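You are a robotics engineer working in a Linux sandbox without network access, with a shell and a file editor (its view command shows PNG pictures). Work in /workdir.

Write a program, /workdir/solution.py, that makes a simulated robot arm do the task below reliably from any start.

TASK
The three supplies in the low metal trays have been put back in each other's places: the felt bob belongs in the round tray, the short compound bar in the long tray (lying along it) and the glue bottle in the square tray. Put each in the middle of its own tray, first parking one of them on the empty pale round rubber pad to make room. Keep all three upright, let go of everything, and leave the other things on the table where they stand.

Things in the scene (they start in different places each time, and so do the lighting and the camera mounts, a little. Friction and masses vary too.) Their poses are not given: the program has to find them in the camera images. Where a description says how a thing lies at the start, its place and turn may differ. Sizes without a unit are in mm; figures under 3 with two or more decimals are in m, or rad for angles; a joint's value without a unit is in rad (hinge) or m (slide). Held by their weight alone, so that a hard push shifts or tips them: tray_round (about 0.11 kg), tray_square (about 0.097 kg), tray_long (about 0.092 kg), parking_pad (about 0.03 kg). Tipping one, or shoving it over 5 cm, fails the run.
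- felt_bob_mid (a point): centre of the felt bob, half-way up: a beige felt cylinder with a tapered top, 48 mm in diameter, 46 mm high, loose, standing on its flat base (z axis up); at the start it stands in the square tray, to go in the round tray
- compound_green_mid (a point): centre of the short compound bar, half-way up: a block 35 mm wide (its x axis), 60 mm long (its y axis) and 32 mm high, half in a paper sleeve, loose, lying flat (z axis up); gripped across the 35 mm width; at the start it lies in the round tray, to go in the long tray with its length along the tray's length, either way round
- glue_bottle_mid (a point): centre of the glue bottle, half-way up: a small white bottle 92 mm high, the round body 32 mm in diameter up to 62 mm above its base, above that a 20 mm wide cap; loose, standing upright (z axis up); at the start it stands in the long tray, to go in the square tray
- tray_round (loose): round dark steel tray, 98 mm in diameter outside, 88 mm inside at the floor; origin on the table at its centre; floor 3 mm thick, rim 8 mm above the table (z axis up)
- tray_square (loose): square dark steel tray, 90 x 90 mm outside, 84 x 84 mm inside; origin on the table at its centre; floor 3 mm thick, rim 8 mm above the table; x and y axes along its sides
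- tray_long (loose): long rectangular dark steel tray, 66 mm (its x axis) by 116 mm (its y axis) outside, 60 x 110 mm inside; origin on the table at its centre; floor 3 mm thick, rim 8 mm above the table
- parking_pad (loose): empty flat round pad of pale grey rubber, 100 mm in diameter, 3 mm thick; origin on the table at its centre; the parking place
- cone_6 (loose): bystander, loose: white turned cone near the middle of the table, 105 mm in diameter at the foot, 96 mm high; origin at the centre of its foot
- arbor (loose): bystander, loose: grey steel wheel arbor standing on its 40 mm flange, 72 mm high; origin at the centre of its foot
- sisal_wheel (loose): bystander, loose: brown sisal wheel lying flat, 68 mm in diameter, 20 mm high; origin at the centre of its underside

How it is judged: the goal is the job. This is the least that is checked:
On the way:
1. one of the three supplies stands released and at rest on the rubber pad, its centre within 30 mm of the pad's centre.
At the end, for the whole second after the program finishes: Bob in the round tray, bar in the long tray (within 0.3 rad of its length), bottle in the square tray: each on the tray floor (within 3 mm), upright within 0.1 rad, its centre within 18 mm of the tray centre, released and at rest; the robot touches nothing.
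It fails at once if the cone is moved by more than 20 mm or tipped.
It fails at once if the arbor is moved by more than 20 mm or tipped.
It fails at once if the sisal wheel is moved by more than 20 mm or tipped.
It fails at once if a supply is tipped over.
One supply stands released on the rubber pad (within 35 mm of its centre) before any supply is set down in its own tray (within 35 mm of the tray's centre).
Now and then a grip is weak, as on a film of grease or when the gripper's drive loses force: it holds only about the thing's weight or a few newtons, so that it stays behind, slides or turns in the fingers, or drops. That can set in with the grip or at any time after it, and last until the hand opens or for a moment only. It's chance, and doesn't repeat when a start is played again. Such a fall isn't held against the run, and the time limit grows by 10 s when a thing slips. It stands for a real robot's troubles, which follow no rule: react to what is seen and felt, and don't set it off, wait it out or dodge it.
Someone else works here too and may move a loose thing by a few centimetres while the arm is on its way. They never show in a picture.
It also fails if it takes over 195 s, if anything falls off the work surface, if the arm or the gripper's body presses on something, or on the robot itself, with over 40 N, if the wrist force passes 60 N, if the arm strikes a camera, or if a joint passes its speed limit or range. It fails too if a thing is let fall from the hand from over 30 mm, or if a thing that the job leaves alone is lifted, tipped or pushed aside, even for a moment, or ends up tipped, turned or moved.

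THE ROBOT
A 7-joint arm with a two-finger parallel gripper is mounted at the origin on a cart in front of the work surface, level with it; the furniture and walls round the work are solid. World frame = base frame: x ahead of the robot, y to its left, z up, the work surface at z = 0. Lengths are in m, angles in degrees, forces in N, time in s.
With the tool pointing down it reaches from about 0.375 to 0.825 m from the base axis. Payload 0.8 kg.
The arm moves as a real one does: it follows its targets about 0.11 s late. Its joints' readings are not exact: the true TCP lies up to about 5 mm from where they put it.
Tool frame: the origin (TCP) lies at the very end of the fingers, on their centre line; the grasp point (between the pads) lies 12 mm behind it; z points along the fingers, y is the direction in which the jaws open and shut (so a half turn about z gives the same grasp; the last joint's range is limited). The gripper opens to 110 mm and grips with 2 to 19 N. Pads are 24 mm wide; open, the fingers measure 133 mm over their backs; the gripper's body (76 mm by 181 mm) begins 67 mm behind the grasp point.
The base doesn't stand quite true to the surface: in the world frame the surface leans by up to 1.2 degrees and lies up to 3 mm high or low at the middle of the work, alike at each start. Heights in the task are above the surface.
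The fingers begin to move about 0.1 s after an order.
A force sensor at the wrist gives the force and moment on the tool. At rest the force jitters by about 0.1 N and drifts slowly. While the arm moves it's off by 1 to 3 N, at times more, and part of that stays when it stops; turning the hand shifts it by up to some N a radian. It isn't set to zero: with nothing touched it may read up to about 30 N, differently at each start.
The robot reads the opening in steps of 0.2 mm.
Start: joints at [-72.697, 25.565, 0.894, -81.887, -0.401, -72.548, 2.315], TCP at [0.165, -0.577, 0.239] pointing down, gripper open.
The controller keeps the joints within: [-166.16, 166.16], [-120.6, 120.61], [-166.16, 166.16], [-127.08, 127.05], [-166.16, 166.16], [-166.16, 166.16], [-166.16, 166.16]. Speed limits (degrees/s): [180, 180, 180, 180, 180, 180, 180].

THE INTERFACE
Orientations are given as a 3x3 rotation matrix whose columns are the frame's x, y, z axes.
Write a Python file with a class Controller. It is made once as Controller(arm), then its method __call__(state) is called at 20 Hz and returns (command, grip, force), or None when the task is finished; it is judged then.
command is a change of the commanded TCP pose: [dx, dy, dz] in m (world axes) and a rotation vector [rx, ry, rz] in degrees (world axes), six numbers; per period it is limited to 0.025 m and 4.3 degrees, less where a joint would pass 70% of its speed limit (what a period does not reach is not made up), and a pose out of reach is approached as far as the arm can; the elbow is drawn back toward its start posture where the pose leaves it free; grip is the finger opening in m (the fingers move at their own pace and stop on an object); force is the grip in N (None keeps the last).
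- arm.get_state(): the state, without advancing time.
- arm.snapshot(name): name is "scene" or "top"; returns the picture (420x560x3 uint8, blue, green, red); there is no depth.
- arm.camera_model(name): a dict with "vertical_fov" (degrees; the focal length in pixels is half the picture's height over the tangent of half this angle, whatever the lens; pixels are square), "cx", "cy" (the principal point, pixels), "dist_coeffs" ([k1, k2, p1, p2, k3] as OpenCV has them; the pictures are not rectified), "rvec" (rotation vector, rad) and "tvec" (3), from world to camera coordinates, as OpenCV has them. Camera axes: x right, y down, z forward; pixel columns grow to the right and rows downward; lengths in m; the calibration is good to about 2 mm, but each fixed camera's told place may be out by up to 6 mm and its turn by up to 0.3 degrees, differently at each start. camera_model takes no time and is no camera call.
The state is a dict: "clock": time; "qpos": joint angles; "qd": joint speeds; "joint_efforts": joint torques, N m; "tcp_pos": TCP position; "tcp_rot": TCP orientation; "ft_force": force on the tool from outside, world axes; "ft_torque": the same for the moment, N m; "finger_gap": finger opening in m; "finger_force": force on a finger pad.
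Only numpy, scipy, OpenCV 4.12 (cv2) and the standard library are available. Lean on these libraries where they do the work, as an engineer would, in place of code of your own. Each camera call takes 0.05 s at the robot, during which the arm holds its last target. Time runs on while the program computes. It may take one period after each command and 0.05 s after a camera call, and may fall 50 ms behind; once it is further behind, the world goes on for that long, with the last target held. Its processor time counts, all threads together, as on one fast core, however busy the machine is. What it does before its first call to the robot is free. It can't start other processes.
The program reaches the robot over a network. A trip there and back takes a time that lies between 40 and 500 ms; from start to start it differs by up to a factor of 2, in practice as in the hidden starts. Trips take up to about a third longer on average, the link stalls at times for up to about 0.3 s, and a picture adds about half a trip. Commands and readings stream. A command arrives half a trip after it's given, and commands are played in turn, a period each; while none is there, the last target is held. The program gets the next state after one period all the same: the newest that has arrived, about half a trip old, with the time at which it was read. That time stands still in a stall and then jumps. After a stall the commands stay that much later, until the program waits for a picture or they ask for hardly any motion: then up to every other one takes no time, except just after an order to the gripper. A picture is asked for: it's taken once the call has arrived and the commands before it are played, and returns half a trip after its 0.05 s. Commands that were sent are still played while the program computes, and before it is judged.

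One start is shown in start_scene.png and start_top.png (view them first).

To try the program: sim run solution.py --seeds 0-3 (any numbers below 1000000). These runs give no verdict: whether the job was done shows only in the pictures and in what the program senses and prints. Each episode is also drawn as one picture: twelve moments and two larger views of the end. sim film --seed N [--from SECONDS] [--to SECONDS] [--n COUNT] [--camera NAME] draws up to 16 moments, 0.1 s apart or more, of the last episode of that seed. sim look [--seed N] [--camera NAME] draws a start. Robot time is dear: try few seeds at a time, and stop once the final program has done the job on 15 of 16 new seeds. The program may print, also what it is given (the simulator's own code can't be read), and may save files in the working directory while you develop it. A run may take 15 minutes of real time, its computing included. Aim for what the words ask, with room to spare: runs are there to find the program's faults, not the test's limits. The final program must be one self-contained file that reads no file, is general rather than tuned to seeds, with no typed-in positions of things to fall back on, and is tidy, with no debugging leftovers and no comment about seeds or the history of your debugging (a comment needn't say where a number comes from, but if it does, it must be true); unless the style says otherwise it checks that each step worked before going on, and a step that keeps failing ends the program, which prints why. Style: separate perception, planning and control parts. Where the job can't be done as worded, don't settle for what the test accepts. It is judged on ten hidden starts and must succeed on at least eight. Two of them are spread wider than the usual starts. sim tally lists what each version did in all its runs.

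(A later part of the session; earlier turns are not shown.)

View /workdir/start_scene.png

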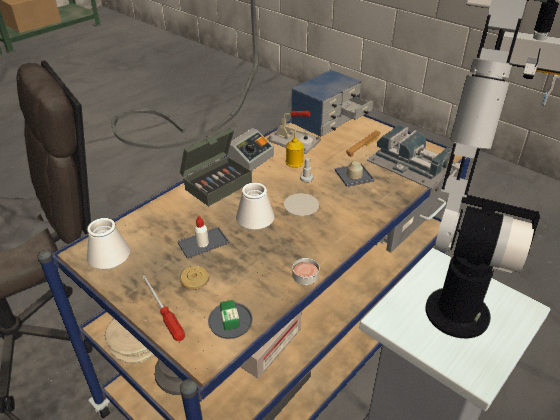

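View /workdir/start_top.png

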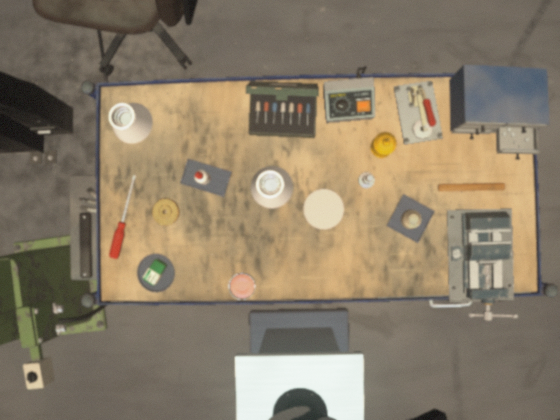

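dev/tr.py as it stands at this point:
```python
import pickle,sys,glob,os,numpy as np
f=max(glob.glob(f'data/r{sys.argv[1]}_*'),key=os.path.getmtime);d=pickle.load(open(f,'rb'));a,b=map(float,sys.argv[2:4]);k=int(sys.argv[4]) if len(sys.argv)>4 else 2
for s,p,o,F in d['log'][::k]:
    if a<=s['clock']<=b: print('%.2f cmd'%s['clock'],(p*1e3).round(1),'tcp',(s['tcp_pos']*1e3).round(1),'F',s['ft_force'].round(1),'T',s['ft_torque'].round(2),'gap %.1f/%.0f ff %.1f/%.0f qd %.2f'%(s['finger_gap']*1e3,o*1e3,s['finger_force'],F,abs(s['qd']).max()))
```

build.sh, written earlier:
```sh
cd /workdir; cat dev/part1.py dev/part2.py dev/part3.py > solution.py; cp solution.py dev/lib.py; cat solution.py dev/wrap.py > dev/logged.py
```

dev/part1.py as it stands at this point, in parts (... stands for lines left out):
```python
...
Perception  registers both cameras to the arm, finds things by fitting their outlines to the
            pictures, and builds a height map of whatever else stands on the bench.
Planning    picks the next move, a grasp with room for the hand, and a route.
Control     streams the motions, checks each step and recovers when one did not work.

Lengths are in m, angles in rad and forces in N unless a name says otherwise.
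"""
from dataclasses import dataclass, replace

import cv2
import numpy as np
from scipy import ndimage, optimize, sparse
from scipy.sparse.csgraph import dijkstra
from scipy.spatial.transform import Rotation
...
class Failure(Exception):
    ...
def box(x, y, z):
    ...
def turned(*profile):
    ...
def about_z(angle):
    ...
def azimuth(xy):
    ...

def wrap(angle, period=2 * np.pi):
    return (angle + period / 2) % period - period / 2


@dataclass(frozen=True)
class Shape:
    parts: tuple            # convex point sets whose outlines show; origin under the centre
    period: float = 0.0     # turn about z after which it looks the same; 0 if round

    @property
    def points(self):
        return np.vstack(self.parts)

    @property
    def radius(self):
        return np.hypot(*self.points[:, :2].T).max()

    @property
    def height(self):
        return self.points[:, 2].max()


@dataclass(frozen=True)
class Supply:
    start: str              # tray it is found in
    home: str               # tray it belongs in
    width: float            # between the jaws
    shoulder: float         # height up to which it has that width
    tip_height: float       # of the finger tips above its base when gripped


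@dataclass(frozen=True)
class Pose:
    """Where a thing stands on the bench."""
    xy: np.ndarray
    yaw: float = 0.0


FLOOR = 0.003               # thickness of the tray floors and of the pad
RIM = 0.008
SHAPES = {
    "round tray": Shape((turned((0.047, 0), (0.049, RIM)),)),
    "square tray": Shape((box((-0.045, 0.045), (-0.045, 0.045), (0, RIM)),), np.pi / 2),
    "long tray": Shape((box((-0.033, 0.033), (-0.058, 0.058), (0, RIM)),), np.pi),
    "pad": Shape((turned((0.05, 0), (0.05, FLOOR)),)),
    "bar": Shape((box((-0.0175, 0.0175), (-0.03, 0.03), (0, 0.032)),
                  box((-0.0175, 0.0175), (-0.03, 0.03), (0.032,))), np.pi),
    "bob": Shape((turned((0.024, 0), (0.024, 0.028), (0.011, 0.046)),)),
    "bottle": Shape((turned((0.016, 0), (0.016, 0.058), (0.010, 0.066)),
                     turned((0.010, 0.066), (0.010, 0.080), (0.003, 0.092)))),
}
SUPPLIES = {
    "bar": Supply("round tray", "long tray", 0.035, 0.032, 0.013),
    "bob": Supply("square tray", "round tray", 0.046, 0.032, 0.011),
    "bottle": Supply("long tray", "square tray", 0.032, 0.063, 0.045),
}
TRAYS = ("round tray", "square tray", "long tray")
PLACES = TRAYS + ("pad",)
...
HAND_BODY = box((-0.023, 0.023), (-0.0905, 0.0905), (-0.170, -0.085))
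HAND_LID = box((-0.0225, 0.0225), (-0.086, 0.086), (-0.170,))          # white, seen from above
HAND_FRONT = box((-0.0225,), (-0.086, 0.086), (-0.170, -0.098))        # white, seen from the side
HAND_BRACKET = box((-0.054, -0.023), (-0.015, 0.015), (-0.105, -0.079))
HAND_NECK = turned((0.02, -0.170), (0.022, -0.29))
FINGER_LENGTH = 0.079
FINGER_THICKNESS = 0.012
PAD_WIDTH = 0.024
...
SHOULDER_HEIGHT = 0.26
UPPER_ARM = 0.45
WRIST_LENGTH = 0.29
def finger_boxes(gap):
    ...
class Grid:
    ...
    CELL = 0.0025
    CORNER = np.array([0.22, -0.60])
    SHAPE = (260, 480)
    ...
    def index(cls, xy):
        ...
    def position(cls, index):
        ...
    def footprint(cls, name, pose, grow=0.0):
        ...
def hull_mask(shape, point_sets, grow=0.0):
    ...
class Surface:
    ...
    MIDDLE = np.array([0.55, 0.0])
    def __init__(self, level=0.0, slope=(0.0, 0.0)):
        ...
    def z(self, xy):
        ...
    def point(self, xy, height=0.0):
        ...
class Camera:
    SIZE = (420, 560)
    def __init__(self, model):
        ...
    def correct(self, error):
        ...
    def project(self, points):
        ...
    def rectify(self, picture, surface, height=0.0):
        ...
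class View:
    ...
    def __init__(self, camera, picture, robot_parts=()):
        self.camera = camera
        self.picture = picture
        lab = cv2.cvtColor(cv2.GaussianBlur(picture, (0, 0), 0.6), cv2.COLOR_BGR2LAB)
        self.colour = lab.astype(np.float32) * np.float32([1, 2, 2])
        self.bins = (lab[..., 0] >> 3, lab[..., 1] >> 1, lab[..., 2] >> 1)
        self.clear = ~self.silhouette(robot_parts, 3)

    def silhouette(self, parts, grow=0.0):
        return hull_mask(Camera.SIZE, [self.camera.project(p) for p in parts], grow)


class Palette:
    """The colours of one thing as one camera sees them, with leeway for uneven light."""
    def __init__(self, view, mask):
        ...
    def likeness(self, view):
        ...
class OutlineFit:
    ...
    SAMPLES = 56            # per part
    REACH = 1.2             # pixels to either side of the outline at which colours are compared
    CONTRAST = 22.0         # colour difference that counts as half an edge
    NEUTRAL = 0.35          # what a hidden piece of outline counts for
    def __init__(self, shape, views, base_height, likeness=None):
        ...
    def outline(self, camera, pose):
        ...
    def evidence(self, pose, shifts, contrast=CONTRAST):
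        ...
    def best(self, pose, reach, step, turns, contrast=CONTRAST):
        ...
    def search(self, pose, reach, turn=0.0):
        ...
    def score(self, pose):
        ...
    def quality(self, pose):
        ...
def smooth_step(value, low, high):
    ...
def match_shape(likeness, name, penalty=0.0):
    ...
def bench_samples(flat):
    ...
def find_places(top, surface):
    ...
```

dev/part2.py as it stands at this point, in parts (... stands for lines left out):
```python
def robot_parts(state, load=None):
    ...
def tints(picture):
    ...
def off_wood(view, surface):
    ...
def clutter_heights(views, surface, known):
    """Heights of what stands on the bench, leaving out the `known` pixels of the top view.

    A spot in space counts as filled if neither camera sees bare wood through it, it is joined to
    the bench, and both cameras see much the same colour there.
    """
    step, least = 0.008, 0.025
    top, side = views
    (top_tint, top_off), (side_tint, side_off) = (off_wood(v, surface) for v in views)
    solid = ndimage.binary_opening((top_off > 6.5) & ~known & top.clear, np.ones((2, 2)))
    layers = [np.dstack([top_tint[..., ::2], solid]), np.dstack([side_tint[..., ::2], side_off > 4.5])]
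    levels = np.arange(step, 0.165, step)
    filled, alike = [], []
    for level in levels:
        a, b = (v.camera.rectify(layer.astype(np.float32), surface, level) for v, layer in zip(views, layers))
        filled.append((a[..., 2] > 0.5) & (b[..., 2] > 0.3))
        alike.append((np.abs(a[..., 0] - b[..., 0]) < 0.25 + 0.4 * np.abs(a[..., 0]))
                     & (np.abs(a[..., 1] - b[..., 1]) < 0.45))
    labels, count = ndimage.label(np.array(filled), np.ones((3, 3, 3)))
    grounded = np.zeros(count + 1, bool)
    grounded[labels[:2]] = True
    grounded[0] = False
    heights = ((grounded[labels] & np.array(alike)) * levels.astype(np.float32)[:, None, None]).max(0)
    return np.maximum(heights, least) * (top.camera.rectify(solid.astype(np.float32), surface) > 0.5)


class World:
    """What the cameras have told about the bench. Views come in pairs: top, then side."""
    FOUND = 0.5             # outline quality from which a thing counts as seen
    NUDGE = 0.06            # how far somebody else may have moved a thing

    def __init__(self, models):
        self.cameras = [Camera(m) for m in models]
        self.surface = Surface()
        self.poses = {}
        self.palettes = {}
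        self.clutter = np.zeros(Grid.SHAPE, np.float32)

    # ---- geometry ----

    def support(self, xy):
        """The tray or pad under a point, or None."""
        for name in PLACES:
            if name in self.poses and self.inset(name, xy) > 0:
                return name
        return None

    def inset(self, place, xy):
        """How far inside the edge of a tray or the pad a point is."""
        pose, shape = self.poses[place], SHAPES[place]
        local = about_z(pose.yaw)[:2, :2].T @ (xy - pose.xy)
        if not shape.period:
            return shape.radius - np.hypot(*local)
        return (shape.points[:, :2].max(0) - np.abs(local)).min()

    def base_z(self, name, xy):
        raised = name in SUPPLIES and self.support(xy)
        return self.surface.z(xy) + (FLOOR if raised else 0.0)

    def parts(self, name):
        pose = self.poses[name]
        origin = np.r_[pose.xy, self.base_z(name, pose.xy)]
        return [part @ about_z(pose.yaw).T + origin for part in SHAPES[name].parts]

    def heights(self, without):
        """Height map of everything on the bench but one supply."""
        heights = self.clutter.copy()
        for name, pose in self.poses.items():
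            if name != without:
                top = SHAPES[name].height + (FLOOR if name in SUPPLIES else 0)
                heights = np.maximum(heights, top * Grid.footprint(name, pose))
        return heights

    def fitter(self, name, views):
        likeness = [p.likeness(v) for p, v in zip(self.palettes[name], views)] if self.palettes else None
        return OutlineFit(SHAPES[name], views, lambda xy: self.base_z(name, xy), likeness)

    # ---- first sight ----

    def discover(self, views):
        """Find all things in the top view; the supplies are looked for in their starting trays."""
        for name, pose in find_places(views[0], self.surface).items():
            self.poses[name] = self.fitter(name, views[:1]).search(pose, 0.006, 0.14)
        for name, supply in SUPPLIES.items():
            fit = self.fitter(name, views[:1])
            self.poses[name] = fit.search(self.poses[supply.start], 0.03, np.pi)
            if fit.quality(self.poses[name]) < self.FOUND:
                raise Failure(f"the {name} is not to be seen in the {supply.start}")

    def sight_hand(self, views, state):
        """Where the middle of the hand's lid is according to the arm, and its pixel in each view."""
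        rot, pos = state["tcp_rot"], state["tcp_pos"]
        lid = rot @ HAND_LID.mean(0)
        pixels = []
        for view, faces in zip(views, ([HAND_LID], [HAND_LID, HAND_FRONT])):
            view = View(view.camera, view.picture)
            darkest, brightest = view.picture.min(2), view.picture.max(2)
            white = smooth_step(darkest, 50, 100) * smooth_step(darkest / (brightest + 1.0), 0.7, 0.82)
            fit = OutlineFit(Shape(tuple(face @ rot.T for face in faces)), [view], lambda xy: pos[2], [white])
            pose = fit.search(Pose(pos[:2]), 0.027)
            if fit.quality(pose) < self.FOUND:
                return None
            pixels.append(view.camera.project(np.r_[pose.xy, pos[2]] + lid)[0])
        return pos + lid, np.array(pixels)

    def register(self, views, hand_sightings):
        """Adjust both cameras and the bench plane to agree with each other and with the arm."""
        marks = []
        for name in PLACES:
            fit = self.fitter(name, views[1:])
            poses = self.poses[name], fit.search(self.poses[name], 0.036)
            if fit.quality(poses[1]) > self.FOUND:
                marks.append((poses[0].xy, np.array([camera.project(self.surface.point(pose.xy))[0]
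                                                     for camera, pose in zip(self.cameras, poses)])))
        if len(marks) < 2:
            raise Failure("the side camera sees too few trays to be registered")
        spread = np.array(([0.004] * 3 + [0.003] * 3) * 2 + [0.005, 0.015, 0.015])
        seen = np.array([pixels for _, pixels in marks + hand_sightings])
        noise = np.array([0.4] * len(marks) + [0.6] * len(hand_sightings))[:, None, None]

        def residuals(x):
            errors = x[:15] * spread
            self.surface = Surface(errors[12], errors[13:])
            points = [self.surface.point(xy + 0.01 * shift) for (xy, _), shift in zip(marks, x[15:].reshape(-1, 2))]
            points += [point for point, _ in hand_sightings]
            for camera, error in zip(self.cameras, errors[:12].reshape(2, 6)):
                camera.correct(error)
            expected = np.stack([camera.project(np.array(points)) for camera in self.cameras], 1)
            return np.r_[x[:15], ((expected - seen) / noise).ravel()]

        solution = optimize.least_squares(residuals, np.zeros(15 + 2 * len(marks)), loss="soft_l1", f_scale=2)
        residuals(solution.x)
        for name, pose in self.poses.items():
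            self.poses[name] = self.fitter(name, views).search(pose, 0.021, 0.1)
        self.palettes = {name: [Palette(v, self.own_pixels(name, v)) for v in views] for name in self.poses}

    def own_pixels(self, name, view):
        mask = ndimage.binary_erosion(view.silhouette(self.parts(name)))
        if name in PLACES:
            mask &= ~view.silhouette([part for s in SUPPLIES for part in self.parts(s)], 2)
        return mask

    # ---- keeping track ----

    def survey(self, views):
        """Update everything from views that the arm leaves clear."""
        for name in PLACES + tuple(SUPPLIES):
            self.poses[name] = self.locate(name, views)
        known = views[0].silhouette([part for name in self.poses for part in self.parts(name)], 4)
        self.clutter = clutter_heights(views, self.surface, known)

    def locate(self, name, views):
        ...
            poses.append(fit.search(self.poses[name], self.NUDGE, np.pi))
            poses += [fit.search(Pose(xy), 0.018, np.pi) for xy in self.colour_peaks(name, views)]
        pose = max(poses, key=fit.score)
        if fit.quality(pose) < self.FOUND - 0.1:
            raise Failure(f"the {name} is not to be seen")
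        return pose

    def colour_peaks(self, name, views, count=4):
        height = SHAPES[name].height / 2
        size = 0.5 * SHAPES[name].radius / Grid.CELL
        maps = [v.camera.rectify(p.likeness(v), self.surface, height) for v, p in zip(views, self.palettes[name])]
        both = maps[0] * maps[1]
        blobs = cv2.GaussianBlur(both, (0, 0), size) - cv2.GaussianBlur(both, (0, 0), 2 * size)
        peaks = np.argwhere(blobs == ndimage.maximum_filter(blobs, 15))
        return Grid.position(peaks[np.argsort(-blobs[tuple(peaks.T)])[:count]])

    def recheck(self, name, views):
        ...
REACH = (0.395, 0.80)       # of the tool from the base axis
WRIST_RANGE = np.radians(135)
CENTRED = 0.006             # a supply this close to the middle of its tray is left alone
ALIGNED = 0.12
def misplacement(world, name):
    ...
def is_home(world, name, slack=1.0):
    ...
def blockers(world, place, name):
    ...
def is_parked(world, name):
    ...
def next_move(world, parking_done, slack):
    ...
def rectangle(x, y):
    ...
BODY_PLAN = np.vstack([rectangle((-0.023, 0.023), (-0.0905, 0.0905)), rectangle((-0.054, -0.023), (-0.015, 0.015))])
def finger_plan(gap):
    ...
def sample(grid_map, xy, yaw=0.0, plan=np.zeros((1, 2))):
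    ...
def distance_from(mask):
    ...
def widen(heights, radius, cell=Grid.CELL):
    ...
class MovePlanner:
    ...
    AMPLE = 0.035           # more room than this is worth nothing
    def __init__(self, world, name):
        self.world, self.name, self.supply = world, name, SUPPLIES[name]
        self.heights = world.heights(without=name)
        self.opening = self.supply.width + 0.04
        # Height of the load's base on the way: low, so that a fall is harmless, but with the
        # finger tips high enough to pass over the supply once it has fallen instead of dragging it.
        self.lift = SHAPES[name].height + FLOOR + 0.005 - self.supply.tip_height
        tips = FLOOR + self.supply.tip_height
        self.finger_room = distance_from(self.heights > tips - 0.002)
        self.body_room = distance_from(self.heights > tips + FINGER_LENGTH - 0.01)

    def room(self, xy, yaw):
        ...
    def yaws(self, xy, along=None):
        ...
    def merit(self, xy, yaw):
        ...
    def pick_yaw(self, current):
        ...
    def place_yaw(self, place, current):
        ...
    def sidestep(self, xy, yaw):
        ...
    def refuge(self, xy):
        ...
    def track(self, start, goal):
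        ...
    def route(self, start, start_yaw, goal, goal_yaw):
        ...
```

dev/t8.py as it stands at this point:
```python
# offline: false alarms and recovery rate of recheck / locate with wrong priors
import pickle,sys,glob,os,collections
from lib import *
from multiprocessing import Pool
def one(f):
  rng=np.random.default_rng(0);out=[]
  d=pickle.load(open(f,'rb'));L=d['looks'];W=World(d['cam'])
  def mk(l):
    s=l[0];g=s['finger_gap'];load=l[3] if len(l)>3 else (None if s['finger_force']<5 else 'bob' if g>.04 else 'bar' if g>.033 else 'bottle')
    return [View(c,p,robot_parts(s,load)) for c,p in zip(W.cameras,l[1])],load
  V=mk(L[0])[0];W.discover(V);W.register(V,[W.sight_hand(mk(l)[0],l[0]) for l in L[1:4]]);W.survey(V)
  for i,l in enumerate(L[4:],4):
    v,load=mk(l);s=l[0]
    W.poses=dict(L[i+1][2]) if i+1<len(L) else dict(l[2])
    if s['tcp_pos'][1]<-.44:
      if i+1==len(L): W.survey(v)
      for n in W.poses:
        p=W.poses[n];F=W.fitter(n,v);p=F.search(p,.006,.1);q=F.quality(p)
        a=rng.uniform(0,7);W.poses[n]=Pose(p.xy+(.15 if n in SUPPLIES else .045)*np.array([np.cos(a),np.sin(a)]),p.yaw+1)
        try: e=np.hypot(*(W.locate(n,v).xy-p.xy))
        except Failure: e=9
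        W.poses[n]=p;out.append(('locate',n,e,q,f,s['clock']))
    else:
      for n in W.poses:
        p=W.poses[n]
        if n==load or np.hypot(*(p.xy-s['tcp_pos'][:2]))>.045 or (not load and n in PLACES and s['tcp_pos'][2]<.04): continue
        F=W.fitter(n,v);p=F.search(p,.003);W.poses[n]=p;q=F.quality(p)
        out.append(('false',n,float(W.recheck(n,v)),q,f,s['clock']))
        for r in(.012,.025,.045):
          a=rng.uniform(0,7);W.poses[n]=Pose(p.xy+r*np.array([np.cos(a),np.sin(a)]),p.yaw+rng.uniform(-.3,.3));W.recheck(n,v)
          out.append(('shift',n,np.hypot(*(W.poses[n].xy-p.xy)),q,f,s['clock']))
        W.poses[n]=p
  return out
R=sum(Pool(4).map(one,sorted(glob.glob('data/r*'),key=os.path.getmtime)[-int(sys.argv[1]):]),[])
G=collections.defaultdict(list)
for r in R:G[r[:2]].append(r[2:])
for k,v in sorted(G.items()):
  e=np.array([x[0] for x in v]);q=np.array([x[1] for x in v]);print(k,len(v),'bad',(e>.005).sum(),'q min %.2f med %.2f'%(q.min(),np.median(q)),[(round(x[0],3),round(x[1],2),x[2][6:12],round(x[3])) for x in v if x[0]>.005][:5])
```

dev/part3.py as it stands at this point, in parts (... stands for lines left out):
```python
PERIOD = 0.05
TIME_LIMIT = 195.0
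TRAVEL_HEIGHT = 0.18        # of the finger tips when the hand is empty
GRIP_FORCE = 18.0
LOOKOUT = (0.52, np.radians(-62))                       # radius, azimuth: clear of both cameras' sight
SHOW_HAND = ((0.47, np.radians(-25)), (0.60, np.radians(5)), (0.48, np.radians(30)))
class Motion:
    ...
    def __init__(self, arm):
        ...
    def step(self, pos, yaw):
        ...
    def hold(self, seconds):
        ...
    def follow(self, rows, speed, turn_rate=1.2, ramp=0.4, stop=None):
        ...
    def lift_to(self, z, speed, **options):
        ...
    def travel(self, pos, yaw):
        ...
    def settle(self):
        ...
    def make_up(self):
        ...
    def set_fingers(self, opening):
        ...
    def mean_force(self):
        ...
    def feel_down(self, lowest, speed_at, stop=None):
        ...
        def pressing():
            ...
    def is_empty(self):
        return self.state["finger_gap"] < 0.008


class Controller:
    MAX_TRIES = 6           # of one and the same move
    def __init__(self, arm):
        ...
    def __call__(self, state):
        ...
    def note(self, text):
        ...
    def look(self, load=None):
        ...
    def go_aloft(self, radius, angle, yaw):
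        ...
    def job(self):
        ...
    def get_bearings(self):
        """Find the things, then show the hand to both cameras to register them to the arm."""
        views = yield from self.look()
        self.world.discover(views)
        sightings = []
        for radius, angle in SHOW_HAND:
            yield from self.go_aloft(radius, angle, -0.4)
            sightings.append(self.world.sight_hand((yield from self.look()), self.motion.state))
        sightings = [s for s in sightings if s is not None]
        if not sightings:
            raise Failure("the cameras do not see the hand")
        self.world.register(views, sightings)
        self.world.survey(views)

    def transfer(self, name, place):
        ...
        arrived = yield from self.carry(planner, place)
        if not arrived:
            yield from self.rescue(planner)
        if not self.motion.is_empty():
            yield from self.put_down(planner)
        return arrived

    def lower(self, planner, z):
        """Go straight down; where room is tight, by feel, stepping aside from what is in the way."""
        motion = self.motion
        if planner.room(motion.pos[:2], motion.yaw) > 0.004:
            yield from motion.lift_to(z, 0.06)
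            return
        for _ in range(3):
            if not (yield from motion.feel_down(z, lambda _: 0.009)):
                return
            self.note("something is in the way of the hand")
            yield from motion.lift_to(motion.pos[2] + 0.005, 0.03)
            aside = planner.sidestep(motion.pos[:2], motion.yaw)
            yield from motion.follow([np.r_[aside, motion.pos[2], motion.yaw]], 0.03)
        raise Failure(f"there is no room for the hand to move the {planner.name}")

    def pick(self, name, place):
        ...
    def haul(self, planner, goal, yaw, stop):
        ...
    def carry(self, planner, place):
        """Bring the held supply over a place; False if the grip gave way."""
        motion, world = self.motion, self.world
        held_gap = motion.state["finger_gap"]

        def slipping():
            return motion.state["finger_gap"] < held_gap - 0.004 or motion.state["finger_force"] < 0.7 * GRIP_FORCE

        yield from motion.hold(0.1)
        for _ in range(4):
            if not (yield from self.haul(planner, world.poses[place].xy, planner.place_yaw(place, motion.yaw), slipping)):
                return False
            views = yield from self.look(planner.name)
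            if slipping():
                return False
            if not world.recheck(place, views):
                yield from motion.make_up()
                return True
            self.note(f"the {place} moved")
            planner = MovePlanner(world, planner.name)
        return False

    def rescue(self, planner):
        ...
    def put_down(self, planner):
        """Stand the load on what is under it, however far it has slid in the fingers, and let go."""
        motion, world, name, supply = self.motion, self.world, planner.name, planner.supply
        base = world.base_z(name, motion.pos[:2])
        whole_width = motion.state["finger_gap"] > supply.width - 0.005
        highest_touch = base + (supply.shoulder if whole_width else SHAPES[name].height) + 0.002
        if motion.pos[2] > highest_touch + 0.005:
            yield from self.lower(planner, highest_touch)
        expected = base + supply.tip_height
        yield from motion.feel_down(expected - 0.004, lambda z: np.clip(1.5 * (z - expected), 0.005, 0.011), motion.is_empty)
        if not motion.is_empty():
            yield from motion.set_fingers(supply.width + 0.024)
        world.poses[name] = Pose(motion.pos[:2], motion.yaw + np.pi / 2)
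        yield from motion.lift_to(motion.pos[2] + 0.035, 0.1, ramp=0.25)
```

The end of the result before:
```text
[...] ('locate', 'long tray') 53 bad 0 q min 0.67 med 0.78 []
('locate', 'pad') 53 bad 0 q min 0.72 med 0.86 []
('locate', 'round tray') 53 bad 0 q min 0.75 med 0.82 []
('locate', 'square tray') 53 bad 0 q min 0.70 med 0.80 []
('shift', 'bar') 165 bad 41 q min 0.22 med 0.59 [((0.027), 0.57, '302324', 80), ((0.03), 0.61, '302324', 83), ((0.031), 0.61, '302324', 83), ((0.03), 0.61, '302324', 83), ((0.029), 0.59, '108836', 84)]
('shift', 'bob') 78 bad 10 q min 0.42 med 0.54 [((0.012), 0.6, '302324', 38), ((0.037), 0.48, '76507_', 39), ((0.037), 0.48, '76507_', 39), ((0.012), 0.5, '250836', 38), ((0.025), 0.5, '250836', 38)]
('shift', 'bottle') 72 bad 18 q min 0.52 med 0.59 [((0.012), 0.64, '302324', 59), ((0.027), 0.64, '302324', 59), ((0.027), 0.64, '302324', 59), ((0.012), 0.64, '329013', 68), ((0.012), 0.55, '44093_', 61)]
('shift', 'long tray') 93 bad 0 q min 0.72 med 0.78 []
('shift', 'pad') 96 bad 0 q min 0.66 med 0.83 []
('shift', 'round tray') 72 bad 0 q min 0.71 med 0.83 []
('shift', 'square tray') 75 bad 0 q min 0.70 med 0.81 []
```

```bash
cd /workdir; cat > dev/t9.py <<'E'
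import pickle,sys,glob,os
from lib import *
import lib
S=[]
for f in sorted(glob.glob('data/r*'),key=os.path.getmtime):
  d=pickle.load(open(f,'rb'));L=d['looks'];W=World(d['cam']);mk=lambda l:[View(c,p) for c,p in zip(W.cameras,l[1])]
  V=mk(L[0]);W.discover(V);W.register(V,[W.sight_hand(mk(l),l[0]) for l in L[1:4]]);S.append((W,V,dict(W.poses)))
  W.poses=dict(L[-1][2]);V=mk(L[-1]);W.survey(V);S.append((W,V,dict(W.poses)))
mk={'bar':(lambda q:Shape((box((-q[0],q[0]),(-q[1],q[1]),(0,q[2])),box((-q[3],q[3]),(-q[1],q[1]),(q[2],))),np.pi),[17.5,30,32,17.5]),
'bob':(lambda q:Shape((turned((q[0],0),(q[1],q[2]),(q[3],.046)),)),[24,24,28,11]),
'bottle':(lambda q:Shape((turned((q[0],0),(q[0],q[1]),(.01,q[2])),turned((q[3],q[2]),(q[3],q[4]),(.003,.092)))),[16,58,66,10,80])}
for n,(m,q) in mk.items():
  q=np.array(q,float)
  def sc(q):
    t=0
    for W,V,P in S:
      F=OutlineFit(m(q/1e3),V,lambda xy:W.surface.z(xy)+FLOOR);p=F.best(P[n],.002,.0007,[0],50);t+=F.evidence(p,np.zeros((1,2)),50)[0].mean()
    return t/len(S)
  b=sc(q);print(n,b)
  for it in range(3):
    for j in range(len(q)):
      for dq in(-1,1,-.5,.5):
        r=q.copy();r[j]+=dq;s=sc(r)
        if s>b:b,q=s,r
  print(n,q,b)
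E
python3 dev/t9.py
```

```text
bar 0.45986894
bar [15.5 27.5 29.  17. ] 0.5501774
bob 0.3380345
bob [20.  22.5 28.   9. ] 0.40834737
bottle 0.54018825
bottle [14.5 54.5 63.   8.  76. ] 0.6042759
```

```bash
cd /workdir; python3 - <<'E'
s=open('dev/part1.py').read()
a=s.index('    "bar": Shape');b=s.index("}\nSUPPLIES")
s=s[:a]+'''    # The supplies' outlines are as they show in the pictures: a little inside the nominal sizes.
    "bar": Shape((box((-0.016, 0.016), (-0.028, 0.028), (0, 0.030)),
                  box((-0.017, 0.017), (-0.028, 0.028), (0.030,))), np.pi),
    "bob": Shape((turned((0.021, 0), (0.0225, 0.028), (0.0095, 0.046)),)),
    "bottle": Shape((turned((0.015, 0), (0.015, 0.055), (0.010, 0.063)),
                     turned((0.0085, 0.063), (0.0085, 0.077), (0.003, 0.092)))),
'''+s[b:]
s=s.replace("parts: tuple            # convex point sets whose outlines show; origin under the centre","parts: tuple            # convex point sets, the most telling one last; origin under the centre")
open('dev/part1.py','w').write(s)
s=open('dev/part2.py').read()
s=s.replace("FLOOR + 0.005 - self","FLOOR + 0.006 - self")
s=s.replace('''        self.palettes = {}
''','''        self.palettes = {}          # per thing and camera
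        self.key_palettes = {}      # the same for its most telling part alone
''')
a=s.index("        self.palettes = {name:");b=s.index("    # ---- keeping")
s=s[:a]+'''        for name in self.poses:
            self.palettes[name] = [self.palette(name, self.parts(name), v) for v in views]
        for name in self.poses:
            self.key_palettes[name] = [self.palette(name, self.parts(name)[-1:], v) for v in views]

    def palette(self, name, parts, view):
        mask = ndimage.binary_erosion(view.silhouette(parts))
        if name in PLACES:
            mask &= ~view.silhouette([part for supply in SUPPLIES for part in self.parts(supply)], 2)
        return Palette(view, mask)

'''+s[b:]
s=s.replace('''        for name in self.poses:
            self.key_palettes''','''            self.key_palettes''')
a=s.index("    def colour_peaks");b=s.index("        both = maps")
s=s[:a]+'''    def colour_peaks(self, name, views, count=6):
        """The spots where both cameras see a patch of the thing's colours."""
        key = Shape(SHAPES[name].parts[-1:])
        height, size = key.points[:, 2].mean(), 0.5 * key.radius / Grid.CELL
        maps = [v.camera.rectify(p.likeness(v), self.surface, height) for v, p in zip(views, self.key_palettes[name])]
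'''+s[b:]
s=s.replace("both = maps[0] * maps[1]","both = maps[0] * (0.3 + maps[1])")
open('dev/part2.py','w').write(s)
E
sh dev/build.sh; sed -i "s/out.append(('shift',n,/out.append(('shift'+('low' if n in SUPPLIES and s['tcp_pos'][2]<SHAPES[n].height else ''),n,/" dev/t8.py; OMP_NUM_THREADS=1 OPENBLAS_NUM_THREADS=1 python3 dev/t8.py 12 | sed 's/np.float64//g'
```

```text
('false', 'bar') 55 bad 0 q min 0.26 med 0.67 []
('false', 'bob') 26 bad 0 q min 0.47 med 0.61 []
('false', 'bottle') 24 bad 0 q min 0.52 med 0.63 []
('false', 'long tray') 31 bad 0 q min 0.72 med 0.78 []
('false', 'pad') 32 bad 0 q min 0.66 med 0.83 []
('false', 'round tray') 24 bad 0 q min 0.71 med 0.83 []
('false', 'square tray') 25 bad 0 q min 0.70 med 0.80 []
('locate', 'bar') 53 bad 0 q min 0.59 med 0.67 []
('locate', 'bob') 53 bad 0 q min 0.67 med 0.80 []
('locate', 'bottle') 53 bad 0 q min 0.63 med 0.70 []
('locate', 'long tray') 53 bad 0 q min 0.67 med 0.78 []
('locate', 'pad') 53 bad 0 q min 0.72 med 0.86 []
('locate', 'round tray') 53 bad 0 q min 0.75 med 0.82 []
('locate', 'square tray') 53 bad 0 q min 0.70 med 0.80 []
('shift', 'bar') 84 bad 0 q min 0.60 med 0.67 []
('shift', 'bob') 39 bad 0 q min 0.48 med 0.62 []
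('shift', 'bottle') 36 bad 0 q min 0.59 med 0.62 []
('shift', 'long tray') 93 bad 0 q min 0.72 med 0.78 []
('shift', 'pad') 96 bad 0 q min 0.66 med 0.83 []
('shift', 'round tray') 72 bad 0 q min 0.71 med 0.83 []
('shift', 'square tray') 75 bad 0 q min 0.70 med 0.80 []
('shiftlow', 'bar') 81 bad 24 q min 0.26 med 0.67 [((0.029), 0.67, '302324', 83), ((0.029), 0.67, '302324', 83), ((0.028), 0.67, '302324', 83), ((0.012), 0.35, '44093_', 16), ((0.025), 0.35, '44093_', 16)]
('shiftlow', 'bob') 39 bad 8 q min 0.47 med 0.58 [((0.012), 0.53, '250836', 38), ((0.025), 0.53, '250836', 38), ((0.005), 0.53, '250836', 38), ((0.034), 0.47, '202871', 37), ((0.034), 0.47, '202871', 37)]
('shiftlow', 'bottle') 36 bad 8 q min 0.52 med 0.64 [((0.012), 0.69, '302324', 59), ((0.012), 0.63, '329013', 68), ((0.012), 0.64, '250836', 64), ((0.012), 0.52, '202871', 56), ((0.017), 0.52, '202871', 56)]
```

```bash
cd /workdir; cat > dev/fumble.py <<'E'

_Logged = Controller
class Controller(_Logged):
    done=None; t0=None
    def carry(s, planner, place):
        s.done=s.done or set()
        if planner.name not in s.done and planner.name in WHICH:
            s.done.add(planner.name); s.t0=len(s.log)+int(20*np.random.default_rng().uniform(1.8,3.2)); s.w=planner.supply.width
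        return (yield from super().carry(planner, place))
    def __call__(s, st):
        r=super().__call__(st)
        if r is not None and s.t0 is not None and 0<=len(s.log)-s.t0<3:
            return r[0], s.w+0.002, r[2]
        return r
WHICH=('bar','bob','bottle')
E
cat dev/logged.py dev/fumble.py > dev/fum.py; sim run dev/fum.py --seeds 0-1
```

```text
seed 0: ran (76.59 s, 3.19 s of it while the program computed)
  peaks (forces smoothed over 0.04 s; joint_speed as a share of its limit): {'wrist_N': 40.8, 'joint_speed': 0.47}
  printed:
    key 255966
      10.4 s  survey 0.28s lon q0.78 squ q0.75 rou q0.81 pad q0.79 bar q0.73 bob q0.71 bot q0.62
      10.4 s  plane -3.8 [0.0069 0.0176]
      10.4 s  bar to the pad
      23.4 s  feel True 18.5
      27.3 s  survey 0.24s lon q0.79 squ q0.74 rou q0.85 pad q0.78 bar q0.66 d(-2.3,-8.0) bob q0.70 bot q0.61
      27.3 s  bob to the round tray
      38.3 s  the grip on the bob gave way
      42.6 s  survey 0.30s lon q0.78 squ q0.82 rou q0.85 pad q0.78 bar q0.66 bob q0.48 d(100.7,-236.5) bot q0.61
      42.6 s  bob to the round tray
      50.4 s  the fingers closed to 34 mm, not on the bob
      55.0 s  survey 0.31s lon q0.78 squ q0.82 rou q0.85 pad q0.78 bar q0.66 bob q0.47 d(236.5,-173.3) bot q0.61
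      55.0 s  bob to the round tray
      63.4 s  feel True 21.2
      63.4 s  something is in the way of the hand
      67.5 s  feel True 21.0
      67.5 s  something is in the way of the hand
      73.8 s  feel True -1.8
      73.8 s  something is in the way of the hand
    Giving up: there is no room for the hand to move the bob.
seed 1: ran (114.18 s, 8.3 s of it while the program computed)
  peaks (forces smoothed over 0.04 s; joint_speed as a share of its limit): {'wrist_N': 10.72, 'joint_speed': 0.55}
  printed:
    key 191377
       8.8 s  survey 0.22s lon q0.78 squ q0.80 rou q0.81 pad q0.79 bar q0.70 bob q0.76 bot q0.77
       8.8 s  plane -1.4 [0.0175 0.0154]
       8.8 s  bar to the pad
      19.5 s  the grip on the bar gave way
      23.7 s  survey 0.79s lon q0.78 squ q0.80 rou q0.86 pad q0.74 bar q0.65 d(8.5,-7.6) bob q0.76 bot q0.76
      23.7 s  bob to the round tray
      33.3 s  the grip on the bob gave way
      37.1 s  survey 0.82s lon q0.78 squ q0.89 rou q0.86 pad q0.74 bar q0.65 bob q0.46 d(7.0,11.7) bot q0.76
      37.1 s  bob to the round tray
      53.9 s  feel True 2.2
      59.5 s  survey 0.83s lon q0.78 squ q0.89 rou q0.81 pad q0.74 bar q0.65 bob q0.72 d(2.0,-0.3) bot q0.76
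      59.5 s  bottle to the square tray
      71.5 s  the grip on the bottle gave way
      74.4 s  survey 0.81s lon q0.86 squ q0.81 rou q0.81 pad q0.74 bar q0.65 bob q0.72 bot q0.66 d(-6.0,-7.3)
      74.4 s  bottle to the square tray
      88.7 s  feel True 0.5
      92.5 s  survey 0.77s lon q0.86 squ q0.82 rou q0.81 pad q0.74 bar q0.64 bob q0.72 bot q0.66
      92.5 s  bar to the long tray
     108.0 s  feel True 1.9
     112.4 s  survey 0.21s lon q0.78 squ q0.82 rou q0.81 pad q0.79 bar q0.73 d(3.0,0.4) bob q0.72 bot q0.65
     112.4 s  done: bar 3 mm off centre, bob 2 mm off centre, bottle 0 mm off centre
seed 0 drawn, picture: /workdir/pics/film_33_0.png
seed 1 drawn, picture: /workdir/pics/film_33_1.png
2 run
```

```bash
cd /workdir; python3 - <<'E'
import pickle,glob,os,sys,cv2,numpy as np
sys.path.insert(0,'dev')
T=[]
for key,t in(('255966',42),('191377',36)):
    d=pickle.load(open(max(glob.glob(f'data/r{key}_*'),key=os.path.getmtime),'rb'))
    l=min(d['looks'],key=lambda l:abs(l[0]['clock']-t))
    T.append(np.hstack([cv2.resize(l[1][0][90:320,130:450],None,fx=2.5,fy=2.5,interpolation=cv2.INTER_CUBIC),cv2.resize(l[1][1][130:360,110:430],None,fx=2.5,fy=2.5,interpolation=cv2.INTER_CUBIC)]))
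cv2.imwrite('pics/p.png',np.vstack(T))
E
python3 dev/tr.py 255966 17.5 24 3
```

View /workdir/pics/p.png

```text
17.54 cmd [482.3 -58.   10.7] tcp [482.3 -58.3  11.5] F [ -0.2   8.9 -15.8] T [0.19 0.13 0.07] gap 75.1/0 ff 0.0/18 qd 0.02
17.69 cmd [482.3 -58.   10.7] tcp [482.3 -58.3  11.5] F [ -0.2   8.9 -16.2] T [0.21 0.12 0.07] gap 75.1/0 ff 0.0/18 qd 0.05
17.84 cmd [482.3 -58.   10.7] tcp [482.3 -58.3  11.5] F [ -0.3   9.  -16.1] T [0.2  0.13 0.06] gap 64.0/0 ff 0.0/18 qd 0.08
18.00 cmd [482.3 -58.   10.7] tcp [482.3 -58.3  11.5] F [ -0.1   9.  -15.9] T [0.2  0.12 0.07] gap 42.2/0 ff 0.0/18 qd 0.06
18.13 cmd [482.3 -58.   10.7] tcp [482.3 -58.2  11.5] F [ -0.4   8.8 -15.4] T [0.19 0.15 0.07] gap 34.0/0 ff 17.9/18 qd 0.05
18.27 cmd [482.3 -58.   10.8] tcp [482.3 -58.2  11.5] F [ -0.4   8.8 -15.6] T [0.21 0.14 0.07] gap 34.0/0 ff 17.9/18 qd 0.03
18.43 cmd [482.3 -58.   14. ] tcp [482.3 -58.2  11.4] F [ -0.8   8.9 -13.3] T [0.26 0.21 0.07] gap 34.0/0 ff 17.9/18 qd 0.11
18.58 cmd [482.3 -58.   22.9] tcp [482.3 -58.2  11.4] F [ -0.1   8.8 -14.6] T [0.23 0.09 0.08] gap 34.0/0 ff 17.9/18 qd 0.34
18.72 cmd [482.3 -58.   31.2] tcp [482.3 -58.2  11.4] F [  0.3   9.  -13.6] T [0.26 0.01 0.07] gap 34.0/0 ff 17.9/18 qd 0.21
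18.89 cmd [482.3 -58.   33.7] tcp [482.2 -58.2  11.4] F [  1.    9.  -14.7] T [ 0.23 -0.05  0.06] gap 34.0/0 ff 17.9/18 qd 1.45
19.04 cmd [481.9 -58.1  33.7] tcp [479.2 -57.9  13.1] F [ -0.4   8.5 -18.3] T [0.2  0.09 0.06] gap 34.0/0 ff 17.9/18 qd 6.56
19.19 cmd [477.5 -59.2  33.7] tcp [478.  -57.6  22.6] F [ -1.4   9.3 -17.6] T [0.23 0.15 0.06] gap 34.0/0 ff 17.9/18 qd 7.74
19.35 cmd [465.8 -64.9  33.5] tcp [480.9 -58.1  32. ] F [ -0.2   8.4 -18.7] T [0.2  0.11 0.07] gap 34.0/0 ff 17.9/18 qd 3.29
19.50 cmd [451.8 -77.5  33.2] tcp [481.7 -58.2  34. ] F [ -0.1   8.9 -18. ] T [0.21 0.1  0.07] gap 34.0/0 ff 17.9/18 qd 0.30
19.64 cmd [441.6 -95.1  32.8] tcp [481.8 -58.4  34.6] F [ -0.1   9.5 -18.1] T [0.21 0.12 0.07] gap 34.0/0 ff 17.9/18 qd 1.38
19.79 cmd [ 435.  -114.9   32.4] tcp [479.3 -59.7  36.1] F [  0.1   9.4 -18.2] T [0.25 0.09 0.07] gap 34.0/0 ff 17.9/18 qd 10.27
19.94 cmd [ 430.1 -133.9   32. ] tcp [464.2 -66.5  34.9] F [ -0.6   8.6 -18.3] T [0.27 0.13 0.07] gap 34.0/0 ff 17.9/18 qd 13.49
20.10 cmd [ 426.9 -146.5   31.8] tcp [449.  -82.3  34.2] F [  0.6   7.6 -18.4] T [0.23 0.14 0.08] gap 34.0/0 ff 17.9/18 qd 14.84
20.24 cmd [ 425.8 -150.7   31.7] tcp [ 440.1 -100.3   33.7] F [ -1.    8.7 -18.2] T [0.23 0.12 0.06] gap 34.0/0 ff 17.9/18 qd 16.56
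20.40 cmd [ 425.7 -151.    31.7] tcp [ 433.6 -121.5   33.4] F [  0.1   9.2 -17.3] T [0.22 0.09 0.06] gap 34.0/0 ff 17.9/18 qd 16.35
20.52 cmd [ 425.7 -151.    31.7] tcp [ 429.  -136.4   33.4] F [ -0.5   7.7 -17.8] T [0.19 0.11 0.07] gap 34.0/0 ff 17.9/18 qd 13.05
21.98 cmd [ 425.7 -151.    31.7] tcp [ 425.7 -151.4   32.4] F [  0.    9.3 -17.7] T [0.23 0.11 0.07] gap 34.0/0 ff 17.9/18 qd 0.04
22.12 cmd [ 425.7 -151.    30.6] tcp [ 425.7 -151.4   32.4] F [  0.1   9.2 -17.8] T [0.24 0.13 0.07] gap 34.0/0 ff 17.9/18 qd 0.07
22.27 cmd [ 425.7 -151.    29. ] tcp [ 425.7 -151.4   32.5] F [ -0.1   9.2 -17.9] T [0.23 0.11 0.07] gap 34.0/0 ff 17.9/18 qd 0.03
22.41 cmd [ 425.7 -151.    27.3] tcp [ 425.7 -151.4   32.4] F [  0.1   9.3 -17.9] T [0.23 0.13 0.07] gap 34.0/0 ff 17.9/18 qd 0.04
22.57 cmd [ 425.7 -151.    25.7] tcp [ 425.5 -151.6   32.2] F [ -0.3   9.4 -17.6] T [0.23 0.12 0.07] gap 34.0/0 ff 17.9/18 qd 0.81
22.72 cmd [ 425.7 -151.    24. ] tcp [ 425.8 -152.    31. ] F [  0.1   8.9 -17.8] T [0.22 0.12 0.07] gap 34.3/0 ff 3.8/18 qd 1.81
22.88 cmd [ 425.7 -151.    22.4] tcp [ 426.5 -152.5   29.7] F [  0.4   9.8 -16.1] T [0.23 0.11 0.07] gap 36.8/0 ff 0.0/18 qd 1.53
23.02 cmd [ 425.7 -151.    20.7] tcp [ 426.9 -152.9   28.3] F [ -0.4   9.1 -16.1] T [0.21 0.12 0.06] gap 20.5/0 ff 0.0/18 qd 1.58
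23.18 cmd [ 425.7 -151.    23.2] tcp [ 428.1 -152.5   27.3] F [ 0.1 11.8 -6.5] T [ 0.78 -0.02  0.08] gap 2.3/0 ff 4.9/18 qd 1.11
23.32 cmd [ 425.7 -151.    26.7] tcp [ 428.6 -152.    27.2] F [-2.6 13.7  4.7] T [1.2  0.58 0.12] gap 0.5/0 ff 10.4/18 qd 0.23
23.48 cmd [ 425.7 -151.    32.1] tcp [ 428.6 -152.    27.1] F [-6.7 15.5 17.5] T [1.63 1.36 0.13] gap 0.5/0 ff 16.8/18 qd 0.15
23.62 cmd [ 425.7 -151.    46.7] tcp [ 428.6 -152.    27.1] F [-8.8 16.6 23.3] T [1.81 1.72 0.12] gap 0.5/0 ff 19.7/18 qd 0.12
23.75 cmd [ 425.7 -151.    59.6] tcp [ 428.5 -152.    27.3] F [-1.5 11.6 -0.2] T [0.79 0.33 0.09] gap 0.5/0 ff 7.9/18 qd 0.26
23.93 cmd [ 425.7 -151.    61.7] tcp [ 427.1 -151.5   27.5] F [  1.    8.2 -16.4] T [0.19 0.06 0.08] gap 0.5/0 ff 0.1/18 qd 7.73
```

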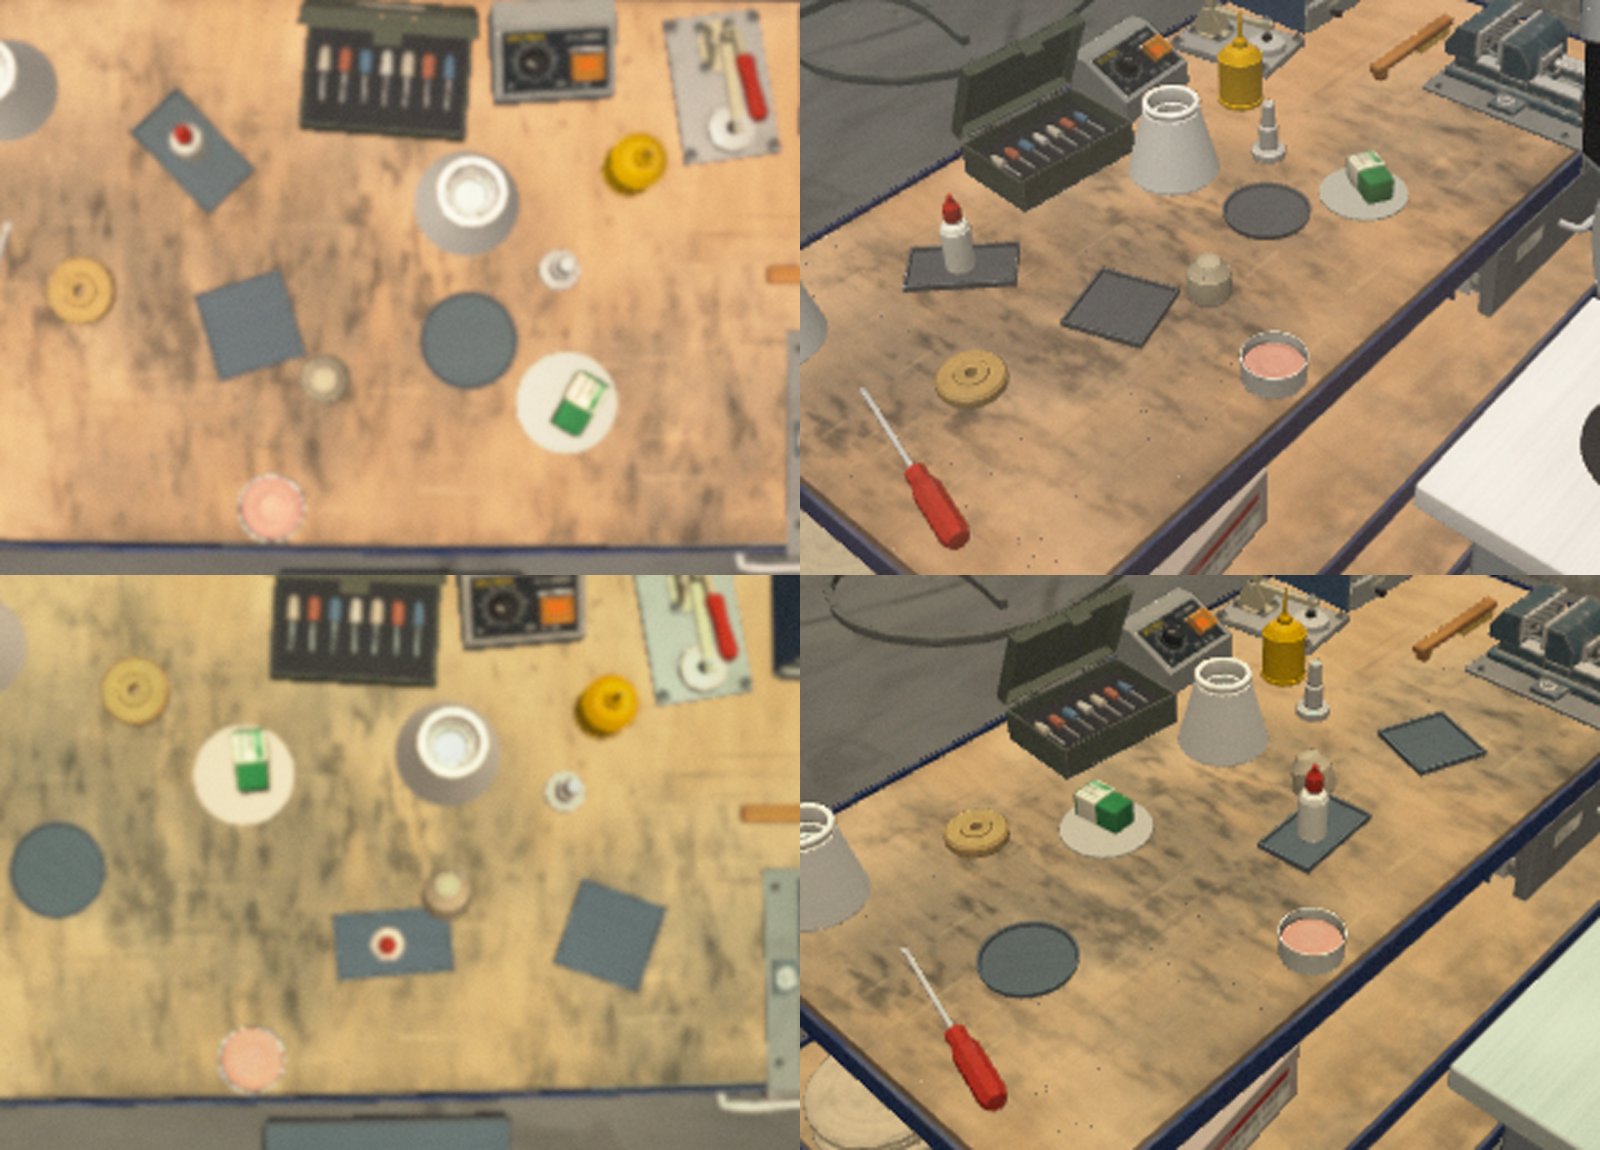

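```bash
cd /workdir; python3 - <<'E'
s=open('dev/part1.py').read()
s=s.replace('''    def silhouette(self, parts, grow=0.0):''','''    def against(self, backdrop):
        """This view with a backdrop taken away, so that only what is new has edges."""
        view = copy(self)
        change = self.colour - backdrop
        view.colour = 1.7 * (change - np.median(change[::8, ::8], (0, 1)))
        return view

    def silhouette(self, parts, grow=0.0):''')
s=s.replace("from dataclasses import","from copy import copy\nfrom dataclasses import")
open('dev/part1.py','w').write(s)

s=open('dev/part2.py').read()
s=s.replace('''        self.clutter = np.zeros''','''        self.backdrops = {}         # per supply and camera: the last survey without that supply
        self.clutter = np.zeros''')
s=s.replace('''        likeness = [p.likeness(v) for p, v in zip(self.palettes[name], views)] if self.palettes else None
''','''        likeness = [p.likeness(v) for p, v in zip(self.palettes[name], views)] if self.palettes else None
        if name in self.backdrops:
            views = [view.against(backdrop) for view, backdrop in zip(views, self.backdrops[name])]
''')
s=s.replace('''        for name, pose in self.poses.items():
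            self.poses[name] = self.fitter(name, views).search(pose, 0.021, 0.1)
        for name in self.poses:
''','''
    def learn_looks(self, views):
        """Fit all things in both registered views, and note their colours and backdrops."""
        for name, pose in self.poses.items():
            self.poses[name] = self.fitter(name, views).search(pose, 0.021, 0.1)
        for name in SUPPLIES:
            self.backdrops[name] = [
                View(v.camera, cv2.inpaint(v.picture, np.uint8(v.silhouette(self.parts(name), 3)), 2,
                                           cv2.INPAINT_TELEA)).colour for v in views]
        for name in self.poses:
''')
s=s.replace('''        known = views[0].silhouette''','''        for name in SUPPLIES:
            for view, backdrop in zip(views, self.backdrops[name]):
                bare = view.clear & ~view.silhouette(self.parts(name), 4)
                np.copyto(backdrop, view.colour, where=bare[..., None])
        known = views[0].silhouette''')
a=s.index("        maps = [v.camera.rectify(p.likeness");b=s.index("        both = maps")
s=s[:a]+'''        maps = []
        for i, view in enumerate(views):
            likeness = self.key_palettes[name][i].likeness(view)
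            if name in SUPPLIES:
                likeness *= smooth_step(np.linalg.norm(view.against(self.backdrops[name][i]).colour, axis=2), 10, 25)
            maps.append(view.camera.rectify(likeness, self.surface, height))
'''+s[b:]
open('dev/part2.py','w').write(s)

s=open('dev/part3.py').read()
s=s.replace("        self.world.survey(views)\n","        self.world.learn_looks(views)\n        self.world.survey(views)\n")
s=s.replace('''        return self.state["finger_gap"] < 0.008
''','''        """Whether the gripping fingers have closed on nothing."""
        return self.state["finger_gap"] < max(0.008, self.opening + 0.002)
''')
s=s.replace("def lower(self, planner, z):","def lower(self, planner, z, stop=None):").replace("motion.lift_to(z, 0.06)","motion.lift_to(z, 0.06, stop=stop)").replace("lambda _: 0.009)","lambda _: 0.008, stop)")
a=s.index("        whole_width =");b=s.index("        if not motion.is_empty():\n            yield from motion.set_fingers(supply.width")
s=s[:a]+'''        gap = motion.state["finger_gap"]
        highest_touch = base + (supply.shoulder if gap > supply.width - 0.005 else SHAPES[name].height) + 0.002
        motion.opening = max(gap - 0.007, 0.0)      # should it drop now, the fingers pass beside its top
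        if motion.pos[2] > highest_touch + 0.005:
            yield from self.lower(planner, highest_touch, motion.is_empty)
        expected = base + supply.tip_height
        yield from motion.feel_down(expected - 0.004, lambda z: 0.009 if z > expected + 0.003 else 0.005, motion.is_empty)
'''+s[b:]
open('dev/part3.py','w').write(s)
E
sh dev/build.sh; sed -i 's/;W.survey(V)$/;W.learn_looks(V);W.survey(V)/' dev/t8.py
python3 - <<'E'
s=open('/workdir/dev/t8.py').read()
s=s.replace("      if i+1==len(L): W.survey(v)\n","      import copy;B=copy.deepcopy(W.backdrops);W.poses=dict(l[2]);W.survey(v);B,W.backdrops=W.backdrops,B\n      if '255966' in f: print(s['clock'],W.poses['bob'])\n")
s=s.replace("    else:\n      for n","      W.backdrops=B\n    else:\n      if '255966' in f and i>8: break\n      for n")
open('/workdir/dev/t8.py','w').write(s)
E
OMP_NUM_THREADS=1 OPENBLAS_NUM_THREADS=1 python3 dev/t8.py 14 | sed 's/np.float64//g'
```

```text
27.2833 Pose(xy=array([0.4979, 0.159 ]), yaw=(0.3))
('false', 'bar') 61 bad 0 q min 0.30 med 0.74 []
('false', 'bob') 30 bad 0 q min 0.41 med 0.76 []
('false', 'bottle') 28 bad 0 q min 0.66 med 0.73 []
('false', 'long tray') 34 bad 0 q min 0.72 med 0.78 []
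('false', 'pad') 35 bad 0 q min 0.66 med 0.82 []
('false', 'round tray') 27 bad 0 q min 0.71 med 0.83 []
('false', 'square tray') 31 bad 0 q min 0.70 med 0.81 []
('locate', 'bar') 60 bad 0 q min 0.69 med 0.74 []
('locate', 'bob') 60 bad 0 q min 0.63 med 0.89 []
('locate', 'bottle') 60 bad 0 q min 0.69 med 0.75 []
('locate', 'long tray') 60 bad 0 q min 0.67 med 0.78 []
('locate', 'pad') 60 bad 1 q min 0.72 med 0.85 [((0.005), 0.84, '329013', 62)]
('locate', 'round tray') 60 bad 0 q min 0.75 med 0.82 []
('locate', 'square tray') 60 bad 0 q min 0.70 med 0.80 []
('shift', 'bar') 93 bad 0 q min 0.66 med 0.73 []
('shift', 'bob') 48 bad 1 q min 0.44 med 0.76 [((0.012), 0.44, '191377', 41)]
('shift', 'bottle') 42 bad 0 q min 0.69 med 0.70 []
('shift', 'long tray') 102 bad 0 q min 0.72 med 0.78 []
('shift', 'pad') 105 bad 0 q min 0.66 med 0.82 []
('shift', 'round tray') 81 bad 0 q min 0.71 med 0.83 []
('shift', 'square tray') 93 bad 0 q min 0.70 med 0.81 []
('shiftlow', 'bar') 90 bad 25 q min 0.30 med 0.74 [((0.012), 0.75, '302324', 83), ((0.035), 0.75, '302324', 83), ((0.029), 0.75, '302324', 83), ((0.012), 0.48, '44093_', 16), ((0.025), 0.48, '44093_', 16)]
('shiftlow', 'bob') 42 bad 6 q min 0.41 med 0.76 [((0.012), 0.68, '250836', 38), ((0.007), 0.68, '250836', 38), ((0.007), 0.68, '250836', 38), ((0.03), 0.41, '191377', 44), ((0.025), 0.41, '191377', 44)]
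('shiftlow', 'bottle') 42 bad 7 q min 0.66 med 0.76 [((0.012), 0.8, '302324', 59), ((0.012), 0.71, '329013', 68), ((0.012), 0.77, '250836', 64), ((0.012), 0.66, '202871', 56), ((0.012), 0.66, '202871', 56)]
```

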